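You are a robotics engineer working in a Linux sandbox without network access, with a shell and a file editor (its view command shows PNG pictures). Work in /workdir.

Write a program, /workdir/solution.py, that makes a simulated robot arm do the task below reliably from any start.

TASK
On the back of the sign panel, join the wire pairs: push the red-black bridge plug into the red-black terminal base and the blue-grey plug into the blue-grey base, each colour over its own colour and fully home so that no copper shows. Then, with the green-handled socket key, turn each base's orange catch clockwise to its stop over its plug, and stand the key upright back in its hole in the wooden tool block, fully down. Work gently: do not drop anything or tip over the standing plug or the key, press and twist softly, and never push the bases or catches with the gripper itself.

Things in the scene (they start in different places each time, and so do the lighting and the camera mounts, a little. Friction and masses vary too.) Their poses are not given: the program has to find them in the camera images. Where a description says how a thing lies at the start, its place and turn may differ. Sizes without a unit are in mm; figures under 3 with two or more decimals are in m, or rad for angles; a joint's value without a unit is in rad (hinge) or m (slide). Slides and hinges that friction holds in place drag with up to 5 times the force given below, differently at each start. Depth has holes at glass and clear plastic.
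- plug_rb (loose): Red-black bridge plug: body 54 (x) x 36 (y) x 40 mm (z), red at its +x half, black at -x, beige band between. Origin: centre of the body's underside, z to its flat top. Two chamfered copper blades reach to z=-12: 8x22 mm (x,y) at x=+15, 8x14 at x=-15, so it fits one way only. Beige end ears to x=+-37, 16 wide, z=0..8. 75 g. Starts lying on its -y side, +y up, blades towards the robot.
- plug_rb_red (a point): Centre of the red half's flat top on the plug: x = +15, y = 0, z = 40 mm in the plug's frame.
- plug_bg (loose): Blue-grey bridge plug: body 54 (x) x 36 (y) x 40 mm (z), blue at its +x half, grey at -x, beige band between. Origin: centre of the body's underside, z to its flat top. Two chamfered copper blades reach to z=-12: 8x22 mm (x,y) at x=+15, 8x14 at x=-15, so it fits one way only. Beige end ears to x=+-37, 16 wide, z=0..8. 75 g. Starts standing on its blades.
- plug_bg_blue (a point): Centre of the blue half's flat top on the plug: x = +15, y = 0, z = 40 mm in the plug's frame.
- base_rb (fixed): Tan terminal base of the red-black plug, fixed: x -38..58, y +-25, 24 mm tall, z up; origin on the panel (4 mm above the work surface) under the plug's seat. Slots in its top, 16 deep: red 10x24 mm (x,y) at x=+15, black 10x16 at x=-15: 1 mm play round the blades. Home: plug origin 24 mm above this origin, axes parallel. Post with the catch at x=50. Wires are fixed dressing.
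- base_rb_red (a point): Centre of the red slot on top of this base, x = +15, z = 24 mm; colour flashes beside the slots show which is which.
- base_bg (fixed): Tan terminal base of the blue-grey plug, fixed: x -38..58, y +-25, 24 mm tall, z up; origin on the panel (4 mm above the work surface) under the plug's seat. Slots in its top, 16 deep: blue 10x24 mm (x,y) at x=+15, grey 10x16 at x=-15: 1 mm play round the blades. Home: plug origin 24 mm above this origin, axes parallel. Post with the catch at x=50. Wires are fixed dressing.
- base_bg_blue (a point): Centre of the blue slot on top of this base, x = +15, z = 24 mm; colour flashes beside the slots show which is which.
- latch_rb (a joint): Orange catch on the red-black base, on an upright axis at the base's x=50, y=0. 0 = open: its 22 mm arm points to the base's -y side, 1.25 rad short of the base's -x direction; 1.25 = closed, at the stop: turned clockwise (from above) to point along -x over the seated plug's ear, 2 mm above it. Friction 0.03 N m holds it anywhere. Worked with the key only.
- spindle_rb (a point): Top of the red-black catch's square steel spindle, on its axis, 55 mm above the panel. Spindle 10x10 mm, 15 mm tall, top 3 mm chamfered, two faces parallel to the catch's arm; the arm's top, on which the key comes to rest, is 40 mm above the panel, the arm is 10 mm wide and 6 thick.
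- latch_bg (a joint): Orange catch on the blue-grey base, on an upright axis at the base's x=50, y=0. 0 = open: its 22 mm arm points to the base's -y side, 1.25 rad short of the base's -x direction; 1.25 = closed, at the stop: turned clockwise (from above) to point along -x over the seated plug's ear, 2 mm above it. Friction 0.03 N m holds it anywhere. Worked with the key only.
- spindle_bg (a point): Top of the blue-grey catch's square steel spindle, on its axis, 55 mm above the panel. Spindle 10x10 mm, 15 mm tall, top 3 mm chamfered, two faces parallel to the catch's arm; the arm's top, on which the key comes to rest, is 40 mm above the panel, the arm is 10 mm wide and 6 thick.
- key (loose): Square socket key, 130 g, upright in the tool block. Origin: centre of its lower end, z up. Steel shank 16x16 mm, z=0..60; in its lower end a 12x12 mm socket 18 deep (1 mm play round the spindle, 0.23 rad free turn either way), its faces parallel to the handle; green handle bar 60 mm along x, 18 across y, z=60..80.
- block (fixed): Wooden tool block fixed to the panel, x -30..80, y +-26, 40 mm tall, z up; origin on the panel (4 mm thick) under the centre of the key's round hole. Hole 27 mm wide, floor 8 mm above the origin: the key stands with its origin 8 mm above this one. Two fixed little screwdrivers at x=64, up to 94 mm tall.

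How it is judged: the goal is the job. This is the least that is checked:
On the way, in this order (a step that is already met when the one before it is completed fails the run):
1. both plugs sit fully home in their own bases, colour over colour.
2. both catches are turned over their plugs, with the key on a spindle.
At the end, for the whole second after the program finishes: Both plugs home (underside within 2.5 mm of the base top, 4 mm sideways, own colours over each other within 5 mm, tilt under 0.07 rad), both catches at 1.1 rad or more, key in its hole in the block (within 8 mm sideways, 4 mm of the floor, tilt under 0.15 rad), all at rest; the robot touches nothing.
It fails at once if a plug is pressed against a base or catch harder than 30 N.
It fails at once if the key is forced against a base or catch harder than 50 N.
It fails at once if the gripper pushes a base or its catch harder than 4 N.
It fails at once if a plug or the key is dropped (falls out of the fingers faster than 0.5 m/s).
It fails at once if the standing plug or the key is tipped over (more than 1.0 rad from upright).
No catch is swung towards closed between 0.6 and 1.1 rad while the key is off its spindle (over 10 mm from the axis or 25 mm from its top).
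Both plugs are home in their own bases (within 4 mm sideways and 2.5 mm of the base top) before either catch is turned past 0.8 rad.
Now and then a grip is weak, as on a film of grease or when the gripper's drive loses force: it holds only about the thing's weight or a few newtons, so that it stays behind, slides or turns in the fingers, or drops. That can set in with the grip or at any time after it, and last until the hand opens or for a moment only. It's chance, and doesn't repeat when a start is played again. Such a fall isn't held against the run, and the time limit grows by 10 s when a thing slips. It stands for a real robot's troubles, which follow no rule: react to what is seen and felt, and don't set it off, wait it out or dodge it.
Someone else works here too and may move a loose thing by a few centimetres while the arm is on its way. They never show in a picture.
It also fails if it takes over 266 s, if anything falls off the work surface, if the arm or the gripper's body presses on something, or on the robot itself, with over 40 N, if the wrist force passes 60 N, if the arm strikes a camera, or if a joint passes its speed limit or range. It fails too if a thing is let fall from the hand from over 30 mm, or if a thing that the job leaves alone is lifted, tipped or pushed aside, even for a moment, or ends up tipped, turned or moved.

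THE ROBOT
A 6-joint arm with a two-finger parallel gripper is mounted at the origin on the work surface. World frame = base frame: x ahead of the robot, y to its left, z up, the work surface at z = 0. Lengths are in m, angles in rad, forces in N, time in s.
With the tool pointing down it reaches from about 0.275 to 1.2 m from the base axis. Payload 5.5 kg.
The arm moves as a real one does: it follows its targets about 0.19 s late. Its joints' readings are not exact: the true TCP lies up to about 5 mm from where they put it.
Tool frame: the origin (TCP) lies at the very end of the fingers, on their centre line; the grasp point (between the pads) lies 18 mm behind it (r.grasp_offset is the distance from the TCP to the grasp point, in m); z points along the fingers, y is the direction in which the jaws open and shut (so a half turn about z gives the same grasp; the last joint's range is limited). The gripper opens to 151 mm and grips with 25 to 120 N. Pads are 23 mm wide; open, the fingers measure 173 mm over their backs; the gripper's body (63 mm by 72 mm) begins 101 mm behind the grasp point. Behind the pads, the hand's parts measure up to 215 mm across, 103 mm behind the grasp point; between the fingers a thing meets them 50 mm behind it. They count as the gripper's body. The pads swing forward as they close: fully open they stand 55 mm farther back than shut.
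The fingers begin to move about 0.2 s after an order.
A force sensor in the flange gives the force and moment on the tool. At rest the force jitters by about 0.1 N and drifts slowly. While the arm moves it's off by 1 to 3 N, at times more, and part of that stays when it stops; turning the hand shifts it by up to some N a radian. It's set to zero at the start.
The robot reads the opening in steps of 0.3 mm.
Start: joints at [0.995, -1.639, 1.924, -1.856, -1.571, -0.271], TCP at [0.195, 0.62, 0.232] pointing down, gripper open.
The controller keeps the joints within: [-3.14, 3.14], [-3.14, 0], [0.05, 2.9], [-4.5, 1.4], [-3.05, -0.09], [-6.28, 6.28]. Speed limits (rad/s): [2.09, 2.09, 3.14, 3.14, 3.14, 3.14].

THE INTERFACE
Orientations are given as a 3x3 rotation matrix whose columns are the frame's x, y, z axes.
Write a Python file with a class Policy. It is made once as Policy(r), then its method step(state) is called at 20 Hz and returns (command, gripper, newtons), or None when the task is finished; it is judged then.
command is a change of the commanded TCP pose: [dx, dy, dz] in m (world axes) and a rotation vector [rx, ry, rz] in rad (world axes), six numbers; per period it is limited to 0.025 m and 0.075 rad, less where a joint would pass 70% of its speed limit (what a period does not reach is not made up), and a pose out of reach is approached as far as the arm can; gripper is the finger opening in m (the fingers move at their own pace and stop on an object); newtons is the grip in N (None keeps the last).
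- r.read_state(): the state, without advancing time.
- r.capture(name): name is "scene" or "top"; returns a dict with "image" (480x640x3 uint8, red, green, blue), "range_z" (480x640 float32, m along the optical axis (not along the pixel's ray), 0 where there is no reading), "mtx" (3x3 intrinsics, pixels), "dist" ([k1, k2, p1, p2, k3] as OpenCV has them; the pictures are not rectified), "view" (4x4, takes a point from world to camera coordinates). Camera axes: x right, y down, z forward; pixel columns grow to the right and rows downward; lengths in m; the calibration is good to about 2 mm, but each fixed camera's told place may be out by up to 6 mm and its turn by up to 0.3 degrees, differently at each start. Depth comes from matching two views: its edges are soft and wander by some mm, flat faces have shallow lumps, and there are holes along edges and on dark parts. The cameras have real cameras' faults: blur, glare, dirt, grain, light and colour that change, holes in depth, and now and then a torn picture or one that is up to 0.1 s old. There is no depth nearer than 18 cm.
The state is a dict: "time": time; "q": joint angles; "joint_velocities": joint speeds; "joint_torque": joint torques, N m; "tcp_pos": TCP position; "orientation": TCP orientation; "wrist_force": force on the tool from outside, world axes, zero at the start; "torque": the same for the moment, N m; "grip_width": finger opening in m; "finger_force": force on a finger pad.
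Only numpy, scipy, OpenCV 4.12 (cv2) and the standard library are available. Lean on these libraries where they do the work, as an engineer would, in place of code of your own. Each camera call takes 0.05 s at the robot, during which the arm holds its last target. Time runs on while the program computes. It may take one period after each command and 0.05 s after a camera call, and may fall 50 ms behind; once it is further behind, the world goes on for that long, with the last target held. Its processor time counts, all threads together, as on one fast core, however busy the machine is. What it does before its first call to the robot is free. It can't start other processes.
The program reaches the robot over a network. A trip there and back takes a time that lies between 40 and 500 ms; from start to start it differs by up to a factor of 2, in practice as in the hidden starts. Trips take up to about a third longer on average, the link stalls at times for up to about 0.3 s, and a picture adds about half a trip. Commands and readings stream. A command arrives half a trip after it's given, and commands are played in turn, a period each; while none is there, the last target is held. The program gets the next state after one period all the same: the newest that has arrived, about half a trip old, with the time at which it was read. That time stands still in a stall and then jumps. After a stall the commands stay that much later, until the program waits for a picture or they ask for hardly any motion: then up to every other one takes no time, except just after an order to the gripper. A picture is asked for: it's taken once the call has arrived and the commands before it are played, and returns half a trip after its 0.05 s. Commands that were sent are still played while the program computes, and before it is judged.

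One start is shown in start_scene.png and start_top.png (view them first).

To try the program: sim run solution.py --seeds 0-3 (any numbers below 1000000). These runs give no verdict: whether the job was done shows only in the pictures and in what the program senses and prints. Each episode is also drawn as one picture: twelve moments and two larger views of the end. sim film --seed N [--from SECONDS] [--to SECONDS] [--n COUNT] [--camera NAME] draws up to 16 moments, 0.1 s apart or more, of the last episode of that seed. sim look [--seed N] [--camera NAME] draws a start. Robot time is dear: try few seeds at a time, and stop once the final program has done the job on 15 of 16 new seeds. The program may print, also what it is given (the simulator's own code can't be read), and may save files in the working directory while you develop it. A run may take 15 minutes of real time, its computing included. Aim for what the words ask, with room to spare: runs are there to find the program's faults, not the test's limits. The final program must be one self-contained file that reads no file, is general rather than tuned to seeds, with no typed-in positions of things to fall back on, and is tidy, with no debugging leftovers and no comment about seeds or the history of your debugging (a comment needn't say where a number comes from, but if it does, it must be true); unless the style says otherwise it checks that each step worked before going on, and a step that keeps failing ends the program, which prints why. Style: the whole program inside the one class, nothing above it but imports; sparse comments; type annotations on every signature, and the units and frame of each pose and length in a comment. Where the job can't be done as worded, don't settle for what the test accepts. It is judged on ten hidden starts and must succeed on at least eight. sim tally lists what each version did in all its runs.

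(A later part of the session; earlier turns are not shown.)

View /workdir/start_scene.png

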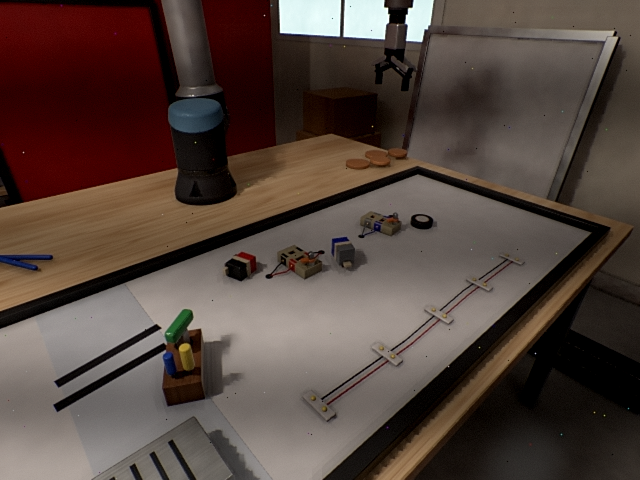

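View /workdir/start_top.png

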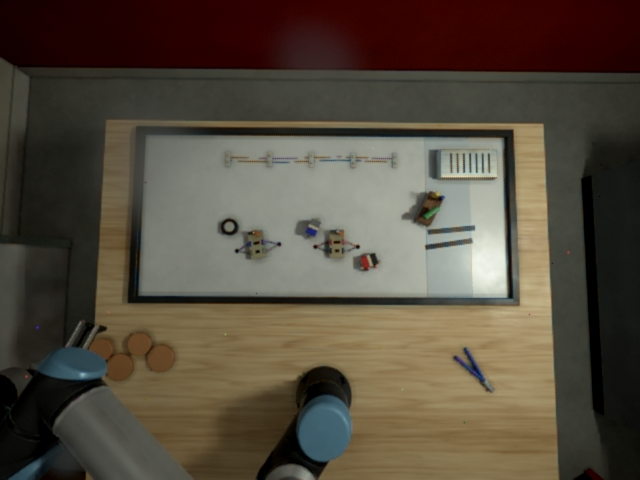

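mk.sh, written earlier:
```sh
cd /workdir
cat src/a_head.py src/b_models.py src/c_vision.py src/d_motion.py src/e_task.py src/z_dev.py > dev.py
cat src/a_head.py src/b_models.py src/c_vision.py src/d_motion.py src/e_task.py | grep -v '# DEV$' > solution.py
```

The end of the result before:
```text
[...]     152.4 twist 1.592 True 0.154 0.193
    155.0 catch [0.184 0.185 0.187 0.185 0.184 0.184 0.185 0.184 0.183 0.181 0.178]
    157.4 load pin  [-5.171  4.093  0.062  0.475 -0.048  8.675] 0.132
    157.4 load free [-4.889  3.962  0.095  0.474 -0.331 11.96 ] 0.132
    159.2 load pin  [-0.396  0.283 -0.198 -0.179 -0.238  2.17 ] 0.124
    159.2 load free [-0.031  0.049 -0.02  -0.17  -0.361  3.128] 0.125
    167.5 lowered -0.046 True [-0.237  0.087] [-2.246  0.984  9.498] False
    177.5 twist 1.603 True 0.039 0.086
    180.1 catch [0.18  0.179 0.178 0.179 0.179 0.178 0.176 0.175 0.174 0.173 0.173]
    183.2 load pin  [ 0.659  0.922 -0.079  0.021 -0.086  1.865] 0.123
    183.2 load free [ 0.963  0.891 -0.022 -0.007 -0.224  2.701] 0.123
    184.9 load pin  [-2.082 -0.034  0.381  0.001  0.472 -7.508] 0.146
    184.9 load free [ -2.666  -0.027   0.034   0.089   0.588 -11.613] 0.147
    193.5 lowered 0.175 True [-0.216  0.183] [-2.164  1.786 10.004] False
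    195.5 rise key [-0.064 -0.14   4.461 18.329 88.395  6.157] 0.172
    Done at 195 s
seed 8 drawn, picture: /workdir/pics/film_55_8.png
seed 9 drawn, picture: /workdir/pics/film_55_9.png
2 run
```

```bash
cd /workdir && sh mk.sh && wc solution.py && cat src/a_head.py src/b_models.py src/c_vision.py
```

```bash
cd /workdir && cat src/d_motion.py src/z_dev.py mk.sh
```

```bash
cd /workdir && cat src/e_task.py
```

```text
 1316  9293 77363 solution.py
import itertools
from collections.abc import Callable, Generator
from typing import Any

import cv2
import numpy as np
from numpy.typing import ArrayLike
from scipy import fft
from scipy.optimize import least_squares
from scipy.sparse import csr_matrix
from scipy.spatial import KDTree
from scipy.spatial.transform import Rotation


class Policy:
    """Seats the two bridge plugs, turns their catches with the key and puts the key back.

    Poses are 4x4 matrices in m. The "world frame" is the base frame as the cameras see it; the
    "arm frame" is the base frame as the joints report it. They differ by `offset`, a few mm that
    are measured by looking at the pads. Actions are generators that yield once per period, and
    raise RuntimeError when their check fails.
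    """

    PANEL_Z = 0.004  # m, world frame
    WORKSPACE = ((0.27, 0.80), (-0.52, 0.52))  # m, world x and y of the part of the panel that is searched
    ASIDE = (0.22, 0.60, 0.22)  # m, world frame, y on either side: the TCP where the arm hides nothing
    CATCH_TRAVEL = 1.25  # rad
    SOCKET_PLAY = 0.23  # rad
    LINK = 0.080  # m, length of the links on which the pads swing
    WRIST = 0.42  # m, from the TCP back to the wrist's centre along the tool's z
    PERIOD = 0.05  # s
    GRIP = 60.0  # N
    LEAD = 0.0006  # m by which the target may run ahead of the arm where contact is expected
    BODIES = ("", "hand", "base_rb", "base_bg", "block", "plug_rb", "plug_bg", "key")
    COLOURS = dict(rb=("red", "black"), bg=("blue", "grey"))
    # Red, green, blue as a share of the panel's.
    PAINTS = dict(panel=(1, 1, 1), vague=(0.3, 0.3, 0.3), pad=(0.2, 0.2, 0.2), red=(0.75, 0.22, 0.2),
                  black=(0.19, 0.19, 0.18), blue=(0.2, 0.21, 0.65), grey=(0.5, 0.53, 0.55),
                  beige=(0.95, 0.88, 0.72), copper=(0.4, 0.2, 0.12), tan=(0.74, 0.7, 0.54),
                  brass=(0.8, 0.62, 0.35), slot=(0.2, 0.15, 0.1), steel=(0.45, 0.45, 0.45),
                  orange=(0.95, 0.45, 0.2), wood=(0.58, 0.39, 0.26), yellow=(0.92, 0.82, 0.35),
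                  sky=(0.28, 0.36, 0.7), green=(0.3, 0.6, 0.33))
    VAGUE = list(PAINTS).index("vague")
    LENS_BLUR = dict(scene=0.35, top=0.9)  # pixels
    CAMERA_BIAS = dict(scene=0.0002, top=0.0012)  # m, across the line of sight
    HEIGHT_WEIGHT = 10.0  # per m, against colour
    MISFIT = 0.31  # a drawing that differs more from the picture is not believed

    def __init__(self, r: Any) -> None:
        cv2.setNumThreads(1)
        self.r = r
        self.palette = np.array(list(self.PAINTS.values()), np.float32)
        self.models = dict(block=self.block_model(), key=self.key_model())
        for pair, colours in self.COLOURS.items():
            self.models["plug_" + pair] = self.plug_model(*colours)
            self.models["base_" + pair] = self.base_model(*colours, 0)
        self.rays = {}
        self.camera_fix = dict(scene=np.eye(4), top=np.eye(4))  # m, world frame
        self.poses = {}  # m, world frame
        self.clutter = np.zeros((0, 3))  # m, world frame
        self.offset = np.zeros(3)  # m, world frame minus arm frame
        self.upright_offset = 0.0  # m, the offset's z with the hand upright
        self.scene_eye = np.zeros(3)  # m, world frame
        self.target = self.sent = None  # commanded TCP pose: m, arm frame
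        self.opening = 0.1  # m
        self.held = None
        self.in_hand = np.eye(4)  # pose of the held body: m, tool frame
        self.held_width = 0.0  # m
        self.weak = False  # the present grip has been felt or seen to give
        self.lost = set()
        self.unseated = {"plug_rb", "plug_bg"}
        self.catches = dict(rb=0.0, bg=0.0)  # rad from open; None while in doubt
        self.zero = np.zeros(3)  # N, world axes: the force read with nothing touched
        self.sag = np.zeros(3)  # m, world axes: the arm's place minus its target with nothing touched
        self.state = {}
        self.script = self.job()

    def step(self, state: dict) -> tuple[np.ndarray, float, float] | None:
        # Command: m and rad, world axes; opening: m; grip: N.
        self.state = state
        if self.target is None:
            self.target = self.sent = self.tcp()
        try:
            next(self.script)
        except StopIteration:
            return None
        except RuntimeError as trouble:
            print(f"Giving up at {state['time']:.0f} s: {trouble}")
            return None
        command = np.r_[self.target[:3, 3] - self.sent[:3, 3], self.turn_between(self.sent, self.target)]
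        self.sent = self.target
        return command, self.opening, self.GRIP

    # ---------------------------------------------------------------- geometry

    @staticmethod
    def pose(pos: ArrayLike = (0, 0, 0), rotvec: ArrayLike = (0, 0, 0)) -> np.ndarray:
        # pos: m, rotvec: rad, both in the parent frame of the 4x4 pose returned.
        out = np.eye(4)
        out[:3, :3] = cv2.Rodrigues(np.array(rotvec, float))[0]
        out[:3, 3] = pos
        return out

    @staticmethod
    def carry(pose: np.ndarray, points: ArrayLike) -> np.ndarray:
        # points: m, taken from the pose's own frame to its parent frame.
        return np.asarray(points, float) @ pose[:3, :3].T + pose[:3, 3]

    @staticmethod
    def turn_between(start: np.ndarray, end: np.ndarray) -> np.ndarray:
        # Rotation vector (rad, parent axes) from one pose to another.
        return Rotation.from_matrix(end[:3, :3] @ start[:3, :3].T).as_rotvec()

    def nudged(self, pose: np.ndarray, shift: ArrayLike = (0, 0, 0), turn: ArrayLike = (0, 0, 0),
               pivot: np.ndarray | None = None) -> np.ndarray:
        # shift: m, turn: rad, pivot: m (default: the pose's origin); all in the parent frame.
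        pivot = pose[:3, 3] if pivot is None else pivot
        return self.pose(pivot + shift, turn) @ self.pose(-pivot) @ pose

    def part(self, paint: str, x: tuple, y: tuple, z: tuple, bevel: float = 0, cylinder: bool = False,
             frame: np.ndarray | None = None, cut: tuple | None = None, zone: int = 0) -> dict:
        """A convex piece, kept as an intersection of slabs.

        `cut` keeps only a slice of it along x; pieces in different zones may be differently lit.
        """
        # x, y, z, cut (extents) and bevel: mm, in `frame` (a pose in m in the body's frame).
        # Result: m, body frame.
        frame = np.eye(4) if frame is None else frame
        whole, kept = np.sort([x, y, z]) / 1000, np.sort([cut or x, y, z]) / 1000
        half = np.ptp(whole, axis=1) / 2
        edges = np.array([[1, 1, 0], [1, -1, 0], [1, 0, 1], [1, 0, -1], [0, 1, 1], [0, 1, -1]]) / np.sqrt(2)
        edges, radius = (edges[:2], half[0]) if cylinder else (edges[:6 if bevel else 0], bevel / 1000)
        normals = np.vstack([np.eye(3), edges]) @ frame[:3, :3].T
        return dict(paint=paint, code=10 * list(self.PAINTS).index(paint) + 3 * zone, normals=normals,
                    corners=self.carry(frame, list(itertools.product(*kept))),
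                    middles=np.r_[kept.mean(1), edges @ whole.mean(1)] + normals @ frame[:3, 3],
                    widths=np.r_[np.ptp(kept, axis=1) / 2, np.abs(edges) @ half - radius * (np.sqrt(2) - 1)])

    def wire(self, paint: str, start: tuple, end: tuple) -> dict:
        # start, end: mm, body frame.
        along = np.subtract(end, start)
        turn = Rotation.align_vectors([along], [[0, 0, 1]])[0].as_rotvec()
        return self.part(paint, (-1.1, 1.1), (-1.1, 1.1), (0, np.linalg.norm(along)),
                         frame=self.pose(np.divide(start, 1000), turn))

    def plug_model(self, plus: str, minus: str) -> list[dict]:
        # Extents: mm, plug frame.
        parts = [self.part(paint, (-27, 27), (-18, 18), (0, 40), 2.5, cut=cut)
                 for paint, cut in ((plus, (6, 27)), ("beige", (-6, 6)), (minus, (-27, -6)))]
        parts += [self.part("beige", ear, (-8, 8), (0.1, 8), 2) for ear in ((25, 37), (-37, -25))]
        for x, y in ((15, 11), (-15, 7)):
            parts += [self.part("copper", (x - 4, x + 4), (-y, y), (-9.5, 0)),
                      self.part("copper", (x - 2, x + 2), (2 - y, y - 2), (-12, -9.5))]
        return parts

    def base_model(self, plus: str, minus: str, catch: float) -> list[dict]:
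        # Extents: mm, base frame; catch: rad from open.
        arm = self.pose((0.05, 0, 0), (0, 0, self.CATCH_TRAVEL - catch))
        parts = [self.part("tan", (-38, 58), (-25, 25), (0, 24)),
                 self.part("slot", (10, 20), (-12, 12), (23, 24.05)),
                 self.part("slot", (-20, -10), (-8, 8), (23, 24.05)),
                 self.part("steel", (-7.5, 7.5), (-7.5, 7.5), (24, 34), cylinder=True, frame=arm),
                 self.part("orange", (-9, 9), (-9, 9), (34, 40), cylinder=True, frame=arm),
                 self.part("orange", (-22.5, 0), (-5, 5), (34, 40), frame=arm),
                 self.part("steel", (-5, 5), (-5, 5), (38, 55), 2, frame=arm)]
        for side in (-1, 1):
            parts.append(self.part("black", (-7.7, 7.7), (66.5 * side, 82 * side), (0, 2), cylinder=True))
            for paint, x in ((plus, 15), (minus, -15)):
                parts += [self.part(paint, (x - 9, x + 9), (17.4 * side, 23.4 * side), (23, 24.3)),
                          self.part(paint, (x - 9, x + 9), (24 * side, 25.5 * side), (1.5, 21)),
                          self.part("brass", (x - 3, x + 3), (25 * side, 28 * side), (11, 17)),
                          self.wire(paint, (x, 27 * side, 12), (x, 38 * side, 5)),
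                          self.wire(paint, (x, 38 * side, 5), (0, 74 * side, 2))]
        return parts

    def block_model(self) -> list[dict]:
        # Extents: mm, block frame.
        return [self.part("wood", (-30, 80), (-26, 26), (0, 40)),
                self.part("slot", (-13.5, 13.5), (-13.5, 13.5), (39, 40.05), cylinder=True),
                self.part("yellow", (57.4, 70.6), (6.3, 19.5), (56, 94), cylinder=True),
                self.part("sky", (57.4, 70.6), (-19.5, -6.3), (51, 82), cylinder=True)]

    def key_model(self) -> list[dict]:
        # Extents: mm, key frame.
        return [self.part("green", (-30, 30), (-9, 9), (60, 80), 6, cut=cut, zone=zone)
                for zone, cut in enumerate(((-30, -14), (-14.1, 14.1), (14, 30)))] + [
            self.part("steel", (-8, 8), (-8, 8), (0, 62), 1.5)]

    def pad_retreat(self, width: float) -> float:
        # m by which the finger tips stand behind the TCP at this opening (m).
        return self.LINK - np.sqrt(self.LINK ** 2 - (width / 2) ** 2)

    def hand_model(self, width: float) -> list[dict]:
        # width: m. Extents: mm, tool frame. "vague" pieces only hide what is behind them.
        swing = np.arcsin(width / 2 / self.LINK)
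        gap, tip = 500 * width, -1000 * self.pad_retreat(width)
        parts = [self.part("vague", (-22, 22), (-38, 38), (-165, -124)),
                 self.part("vague", (-32, 32), (-42, 42), (-290, -160))]
        for side in (-1, 1):
            inner = self.pose((0, 0.011 * side, -0.124), (-swing * side, 0, 0))
            outer = self.pose((0, 0.024 * side, -0.143), (-swing * side, 0, 0))
            parts += [self.part("pad", (-11.5, 11.5), (gap * side, (gap + 9) * side), (tip - 36, tip)),
                      self.part("vague", (-13, 13), (gap * side, (gap + 19) * side), (tip - 55, tip - 36)),
                      self.part("vague", (-14, 14), (-6, 6), (0, 87), frame=inner),
                      self.part("vague", (-24, 24), (-8, 8), (-8, 88), frame=outer)]
        return parts

    # ---------------------------------------------------------------- vision

    def photo(self, camera: str) -> dict:
        return self.develop(camera, self.r.capture(camera))

    def develop(self, camera: str, raw: dict) -> dict:
        """A picture with colours relative to the panel's and a world point (m) for each pixel."""
        lens = (np.array(raw["mtx"], float), np.array(raw["dist"], float))
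        if camera not in self.rays:
            rows, cols = raw["range_z"].shape
            grid = np.stack(np.meshgrid(np.arange(cols), np.arange(rows)), -1).astype(np.float32)
            flat = cv2.undistortPoints(grid.reshape(-1, 1, 2), *lens).reshape(rows, cols, 2)
            self.rays[camera] = np.dstack([flat, np.ones((rows, cols), np.float32)])
        # Camera pose: m, world frame.
        eye = self.camera_fix[camera] @ np.linalg.inv(raw["view"])
        depth = raw["range_z"]
        points = cv2.transform(self.rays[camera] * depth[..., None], eye[:3].astype(np.float32))
        inside = (depth > 0) & self.on_panel(points)
        bare = inside & (np.abs(points[..., 2] - self.PANEL_Z) < 0.012)
        image = raw["image"].astype(np.float32)
        coarse = self.spread(image[::8, ::8], bare[::8, ::8] & (image[::8, ::8].min(2) > 35), 3.5)
        white = cv2.resize(coarse, image.shape[1::-1]) + 1
        return dict(camera=camera, lens=lens, eye=eye, depth=depth, points=points, inside=inside,
                    bare=bare, image=image, white=white)

    def panel_corners(self) -> np.ndarray:
        # m, world frame.
        return np.array([[x, y, self.PANEL_Z] for x, y in itertools.product(*self.WORKSPACE)])

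    def on_panel(self, points: np.ndarray) -> np.ndarray:
        # points: m, world frame.
        (x0, x1), (y0, y1) = self.WORKSPACE
        return (points[..., 0] > x0) & (points[..., 0] < x1) & (points[..., 1] > y0) & (points[..., 1] < y1)

    @staticmethod
    def spread(image: np.ndarray, known: np.ndarray, sigma: float) -> np.ndarray:
        """Smooth colours carried from the known pixels into the rest."""
        stack = np.dstack([image * known[..., None], known]).astype(np.float32)
        total = (cv2.GaussianBlur(stack, (0, 0), sigma) + 1e-3 * cv2.GaussianBlur(stack, (0, 0), 3 * sigma)
                 + 1e-6 * np.array(cv2.mean(stack), np.float32))
        return total[..., :3] / (total[..., 3:] + 1e-12)

    def project(self, view: dict, points: ArrayLike) -> np.ndarray:
        # points: m, world frame; result: pixels (column, row).
        local = self.carry(np.linalg.inv(view["eye"]), np.reshape(points, (-1, 3)))
        matrix, (k1, k2, p1, p2, k3) = view["lens"]
        x, y = (local[:, :2] / np.maximum(local[:, 2:], 0.05)).T
        r2 = np.minimum(x * x + y * y, 1.5)
        radial = 1 + r2 * (k1 + r2 * (k2 + r2 * k3))
        bent = np.c_[x * radial + 2 * p1 * x * y + p2 * (r2 + 2 * x * x),
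                     y * radial + 2 * p2 * x * y + p1 * (r2 + 2 * y * y)]
        return bent * np.diag(matrix)[:2] + matrix[:2, 2]

    def window(self, view: dict, points: np.ndarray, margin: int, fine: int) -> dict | None:
        """The picture's part round some points (m, world frame), with fine x fine rays per pixel."""
        pixels = self.project(view, points)
        low = np.maximum(np.floor(pixels.min(0)).astype(int) - margin, 1)
        high = np.minimum(np.ceil(pixels.max(0)).astype(int) + margin, np.array(view["depth"].shape[::-1]) - 1)
< truncated lines 267-389 >
...    off_depth = np.sum(np.abs(measured - drawn)[solid] > 0.02) / (solid.sum() + 10)
        unexplained = np.sqrt(np.minimum(error, 0.35 ** 2).mean() / (image[used].var(0).sum() + 0.003))
        misfit = 0.4 * unexplained + 0.6 * off_colour + 0.15 * off_depth
        window["dbg"] = (image, used, residual, colours, faces, area, unexplained, off_colour, off_depth)  # DEV
        # A camera may see the bodies a little displaced, and their apparent size is no guide to distance.
        sight = window["middle"] - eye[:3, 3]
        single = 0.0002 ** 2 * np.eye(3) + 0.02 ** 2 * np.outer(sight, sight) / (sight @ sight)
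        common = self.CAMERA_BIAS[view["camera"]] ** 2 * np.eye(3)
        trust = np.linalg.inv(np.kron(np.eye(len(twists)), single) + np.tile(common, (len(twists), len(twists))))
        info, pull = weighted @ slopes, weighted @ residual.ravel()
        share = info[loose:, :loose] @ np.linalg.inv(info[:loose, :loose] + trust)
        return info[loose:, loose:] - share @ info[:loose, loose:], pull[loose:] - share @ pull[:loose], float(misfit)

    @staticmethod
    def hue(colours: np.ndarray) -> np.ndarray:
        """Colour in terms that shade and shadow change little."""
        level = np.log((np.maximum(colours, 0) + 0.25) / 1.25)
        return level @ np.array([[0.7, 0.4, 0.13], [-0.7, 0.4, 0.13], [0, -0.8, 0.13]], np.float32)

    def fit(self, views: list[dict], place: Callable[[np.ndarray], dict[str, np.ndarray]], spread: ArrayLike,
            blurs: tuple = (2.0, 2.0, 1.4, 1.4, 0.7, 0.7, 0.7, 0.7),
            pinned: np.ndarray | None = None, guess: ArrayLike = 0.0) -> tuple[np.ndarray, float]:
        """Parameters of `place` that best explain the views, and the misfit."""
        # place maps parameters (m or rad, expected 0 +- spread) to world poses (m);
        # pinned @ parameters is expected to be 0 +- 1.
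        prior = np.diag(1 / np.square(spread))
        if pinned is not None:
            prior += np.outer(pinned, pinned)
        x = np.zeros(len(prior)) + guess
        start = place(x)
        points = np.vstack([self.outline(name, pose) for name, pose in start.items()])
        windows = [w for w in (self.window(view, points, 9, 3) for view in views) if w]
        for window in windows:
            window["still"] = self.render(window, {n: p for n, p in self.poses.items() if n not in start})
        info, misfits = prior, []
        for blur in blurs:
            poses = place(x)
            moved = [place(x + step) for step in 1e-4 * np.eye(len(x))]
            twists = {name: (np.array([m[name] for m in moved]) @ np.linalg.inv(pose) - np.eye(4)) / 1e-4
                      for name, pose in poses.items()}
            terms = [self.compare(window, poses, twists, blur) for window in windows]
            info = prior + sum(term[0] for term in terms)
            x = x + 1.2 * np.linalg.solve(info, sum(term[1] for term in terms) - prior @ x)
            misfits = [term[2] for term in terms if np.isfinite(term[2])]
        self.dbg = (windows, place(x))  # DEV
        return x, float(np.mean(misfits)) if misfits else np.inf

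    def fit_resting(self, views: list[dict], name: str, guess: np.ndarray, play: float = 0.01,
                    **options: tuple) -> tuple:
        """Refine the place (good to `play`, m) and yaw of a body at rest: world pose (m) and misfit."""
        def place(x: np.ndarray) -> dict[str, np.ndarray]:
            return {name: self.nudged(guess, (x[0], x[1], 0), (0, 0, x[2]))}
        x, misfit = self.fit(views, place, (play, play, 0.3), **options)
        return place(x)[name], misfit

    def search(self, view: dict, drawings: list[dict[str, np.ndarray]], region: np.ndarray,
               taken: tuple[np.ndarray, ...] = ()) -> list[tuple[float, np.ndarray]]:
        """Slide each drawing over a region: its cost and its first body's world pose (m), best first."""
        # drawings: bodies at world poses (m) in the region's middle; region, taken: world points (m).
        area = self.window(view, region, 32, 1)
        if area is None:
            return []
        crop = area["crop"]
        height = view["points"][crop][..., 2]
        clear = (view["depth"][crop] == 0) | (height < 0.13)
        if "hand" in self.poses:
            clear &= self.render(area, dict(hand=self.poses["hand"]))[1] == 0
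        seen = (clear & (view["depth"][crop] > 0)).astype(np.float32)
        clear = clear.astype(np.float32)
        colour = self.hue(cv2.GaussianBlur(view["image"][crop] / view["white"][crop], (0, 0), 0.8))
        rise = np.clip(height, 0, 0.13) * self.HEIGHT_WEIGHT * seen
        size = [fft.next_fast_len(n, real=True) for n in height.shape]
        colour *= clear[..., None]
        unseen = 0.02 * (1 - seen) + 0.04 * (1 - clear)
        layers = fft.rfft2([*colour.transpose(2, 0, 1), (colour ** 2).sum(2), clear, rise, seen, rise ** 2 + unseen],
                           size)
        allowed = np.zeros(size, np.uint8)
        cv2.fillConvexPoly(allowed, cv2.convexHull((self.project(view, region) - area["low"]).astype(np.int32)), 1)
        for point in taken:
            cv2.circle(allowed, (self.project(view, point)[0] - area["low"]).astype(int).tolist(), 14, 0, -1)
        found = []
        for poses in drawings:
            patch = self.window(view, np.vstack([self.outline(*item) for item in poses.items()]), 3, 2)
            if patch is None:
                continue
            depth, code = self.render(patch, poses)
            level = np.where(code > 0, view["eye"][2, 3] + depth * patch["rays"][2], self.PANEL_Z)
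            drawing = np.dstack([self.palette[code % 1000 // 10], level * self.HEIGHT_WEIGHT, code > 0])
            drawing = cv2.resize(drawing.astype(np.float32), patch["size"], interpolation=cv2.INTER_AREA)
            mask = cv2.dilate(drawing[..., 4], np.ones((5, 5), np.uint8))
            mask /= mask.sum()
            drawing = cv2.GaussianBlur(drawing[..., :4], (0, 0), 1.0)
            tones, tall = self.hue(drawing[..., :3]).transpose(2, 0, 1), drawing[..., 3]
            kernels = fft.rfft2(mask * [*tones, (tones ** 2).sum(0), -2 * tall, tall ** 2, mask > 0], size).conj()
            # The squared difference from the drawing, as sums of correlations, at the contrast that suits best.
            shared, own, rest = fft.irfft2([(layers[:3] * kernels[:3]).sum(0), layers[3] * kernels[6],
                                            (layers[4:] * kernels[3:]).sum(0)], size)
            gain = np.clip(shared / (np.abs(own) + 1e-6), 0.35, 2.2)
            cost = rest + gain * (gain * own - 2 * shared)
            pose = next(iter(poses.values()))
            anchor = self.project(view, pose[:3, 3])[0] - patch["low"]
            whole = np.round(anchor).astype(int)
            best, _, spot, _ = cv2.minMaxLoc(np.roll(cost, whole[::-1], (0, 1)), allowed)
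            pixel = (area["low"] + spot + anchor - whole).tolist()
            ray = view["eye"][:3, :3] @ cv2.getRectSubPix(self.rays[view["camera"]], (1, 1), pixel)[0, 0]
            shift = view["eye"][:3, 3] + ray * (pose[2, 3] - view["eye"][2, 3]) / ray[2] - pose[:3, 3]
            found.append((best, self.nudged(pose, shift)))
        return sorted(found, key=lambda item: item[0])

    @staticmethod
    def square(centre: np.ndarray, half: float) -> np.ndarray:
        # Corners of a level square; m, world frame.
        return centre + half * np.array([[1, 1, 0], [1, -1, 0], [-1, -1, 0], [-1, 1, 0]])

    def spun(self, name: str, pose: np.ndarray, count: int = 24) -> list[dict[str, np.ndarray]]:
        # The world pose (m) at evenly spread yaws.
        return [{name: self.nudged(pose, turn=(0, 0, 2 * np.pi * k / count))} for k in range(count)]

    def best_fit(self, views: list[dict], name: str, found: list[tuple], count: int = 3) -> tuple:
        # World pose (m) and misfit of the best among the first candidates of a search.
        fits = [self.fit_resting(views, name, pose) for _, pose in found[:count]]
        return min(fits, key=lambda item: item[1], default=(None, np.inf))

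    def level_camera(self, views: list[dict]) -> None:
        """Correct a camera's height and tilt so that it sees the panel where the panel is."""
        points = np.vstack([view["points"][view["bare"]][::7] for view in views]).astype(float)
        middle = points.mean(0)
        terms = np.c_[points[:, :2] - middle[:2], np.ones(len(points))]
        keep = np.ones(len(points), bool)
        for _ in range(4):
            plane = np.linalg.lstsq(terms[keep], points[keep, 2], rcond=None)[0]
            error = points[:, 2] - terms @ plane
            keep = np.abs(error) < 2.3 * error[keep].std()
        fix = self.nudged(np.eye(4), turn=(-plane[1], plane[0], 0), pivot=views[0]["eye"][:3, 3])
        fix[2, 3] += self.PANEL_Z - self.carry(fix, (middle[0], middle[1], plane[2]))[2]
        self.move_camera(views, fix)

    def move_camera(self, views: list[dict], fix: np.ndarray) -> None:
        # fix: correction (m, world frame) of the camera that took these views.
        self.camera_fix[views[0]["camera"]] = fix @ self.camera_fix[views[0]["camera"]]
        for view in views:
            view["eye"] = fix @ view["eye"]
            view["points"] = cv2.transform(view["points"], fix[:3].astype(np.float32))

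    def survey(self, scenes: list[dict], tops: list[dict]) -> bool:
        """Find everything from above, then make the two cameras agree on it."""
        self.level_camera(scenes)
        self.level_camera(tops)
        top, scene = tops[-1], scenes[-1]
        region = self.panel_corners()
        middle = self.pose(region.mean(0))
        self.poses = {}
        rest_in_hole = self.pose((0, 0, 0.008))
        drawings = [dict(drawing, key=drawing["block"] @ rest_in_hole) for drawing in self.spun("block", middle)]
        block = self.search(top, drawings, region)[0][1]
        drawings = [dict(drawing, key=drawing["block"] @ rest_in_hole) for drawing in self.spun("block", block)]
        block = self.search(top, drawings, self.square(block[:3, 3], 0.025))[0][1]
        drawings = [dict(drawing, block=block) for drawing in self.spun("key", block @ rest_in_hole)[:12]]
        self.poses["key"] = self.search(top, drawings, self.square((block @ rest_in_hole)[:3, 3], 0.008))[0][1]
        self.poses["block"] = self.fit_resting([top], "block", block)[0]
        for name, rest in (("plug_bg", self.pose((0, 0, 0.012))),
                           ("plug_rb", self.pose((0, 0, 0.018), (np.pi / 2, 0, 0)))):
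            found = self.search(top, self.spun(name, middle @ rest), region + rest[:3, 3])
            self.poses[name] = self.best_fit([top], name, found)[0]
        sites = []
        for name in ("base_rb", "base_bg"):
            taken = tuple(pose[:3, 3] for pose in [*self.poses.values(), *sites])
            sites.append(self.best_fit([top], name, self.search(top, self.spun(name, middle), region, taken))[0])
        self.poses.update(base_rb=sites[0], base_bg=sites[1])

        above = {name: self.fit_resting(tops, name, pose)[0] for name, pose in self.poses.items()}
        shifts = [match - pose for name, pose in above.items()
                  for _, match in self.search(scene, [{name: pose}], self.square(pose[:3, 3], 0.025))]
        self.poses = {name: self.nudged(pose, np.median(shifts, 0)[:3, 3]) for name, pose in above.items()}
        for _ in range(2):
            for name, pose in self.poses.items():
                self.poses[name] = self.fit_resting([scene], name, pose)[0]
        self.cmp = (dict(above), dict(self.poses))  # DEV
        seen_above = np.array([pose[:3, 3] for pose in above.values()])
        seen_aslant = np.array([pose[:3, 3] for pose in self.poses.values()])
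        centre = seen_aslant.mean(0)

        def shift(x: np.ndarray) -> np.ndarray:
            return self.nudged(np.eye(4), (x[0], x[1], 0), (0, 0, x[2]), centre)

        def gaps(x: np.ndarray) -> np.ndarray:
            return np.r_[(self.carry(shift(x), seen_above) - seen_aslant).ravel(), 0.1 * x[2]]
        x = least_squares(gaps, np.r_[np.median(seen_aslant - seen_above, 0)[:2], 0], loss="cauchy", f_scale=0.001).x
        self.gap = gaps(x)[:-1].reshape(-1, 3)[:, :2] * 1000, x  # DEV
        self.move_camera(tops, shift(x / 2))
        self.move_camera(scenes, shift(x / 2) @ np.linalg.inv(shift(x)))
        self.poses = {name: shift(x / 2) @ pose for name, pose in above.items()}

        choices = []
        for _ in range(2):
            self.poses.update(base_rb=self.poses["base_bg"], base_bg=self.poses["base_rb"])
            misfit = sum(self.fit_resting([scene, top], name, self.poses[name], blurs=(1.0, 0.7))[1]
                         for name in ("base_rb", "base_bg"))
            choices.append((misfit, dict(self.poses)))
        self.pairs = [c[0] for c in choices]  # DEV
        self.poses = min(choices, key=lambda item: item[0])[1]
        misfits = {}
        for name in self.BODIES[2:-1]:
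            self.poses[name], misfits[name] = self.fit_resting(scenes + tops, name, self.poses[name],
                                                               blurs=(1.4, 1.0, 0.7, 0.7, 0.7))
        keys = [self.fit_resting([scene, top], "key", drawing["key"], 0.001)
                for drawing in self.spun("key", self.poses["block"] @ rest_in_hole, 12)[:6]]
        self.poses["key"], misfits["key"] = min(keys, key=lambda item: item[1])
        # The key stands in the hole, and glare and shadow mislead less about it than about the wood.
        self.poses["block"] = self.nudged(self.poses["block"], (0.7, 0.7, 0) * (self.poses["key"] - self.poses["block"])[:3, 3])
        self.misfits = misfits  # DEV
        self.note_clutter(top)
        return max(misfits.values()) < self.MISFIT

    def note_clutter(self, view: dict) -> None:
        """Keep the points (m, world frame) of whatever stands on the panel besides the known bodies."""
        height = cv2.medianBlur(np.where(view["depth"] > 0, view["points"][..., 2], 0).astype(np.float32), 5)
        points = view["points"][(height > 0.015) & (view["depth"] > 0)][::2]
        points = points[(points[:, 2] < 0.12) & (np.hypot(points[:, 0], points[:, 1]) > 0.2)]
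        known = np.vstack([self.surface(name, pose) for name, pose in self.poses.items()])
        self.clutter = points[KDTree(known[:, :2]).query(points[:, :2])[0] > 0.02] + (0, 0, 0.003)

    def surface(self, name: str, pose: np.ndarray) -> np.ndarray:
        # Points (m, world frame) about 6 mm apart throughout a body.
        clouds = []
        for part in self.models[name]:
            origin = part["corners"][0]
            sides = part["corners"][[4, 2, 1]] - origin
            steps = [np.linspace(0, 1, int(length / 0.006) + 2) for length in np.linalg.norm(sides, axis=1)]
            clouds.append(origin + np.stack(np.meshgrid(*steps), -1).reshape(-1, 3) @ sides)
        return self.carry(pose, np.vstack(clouds))
```

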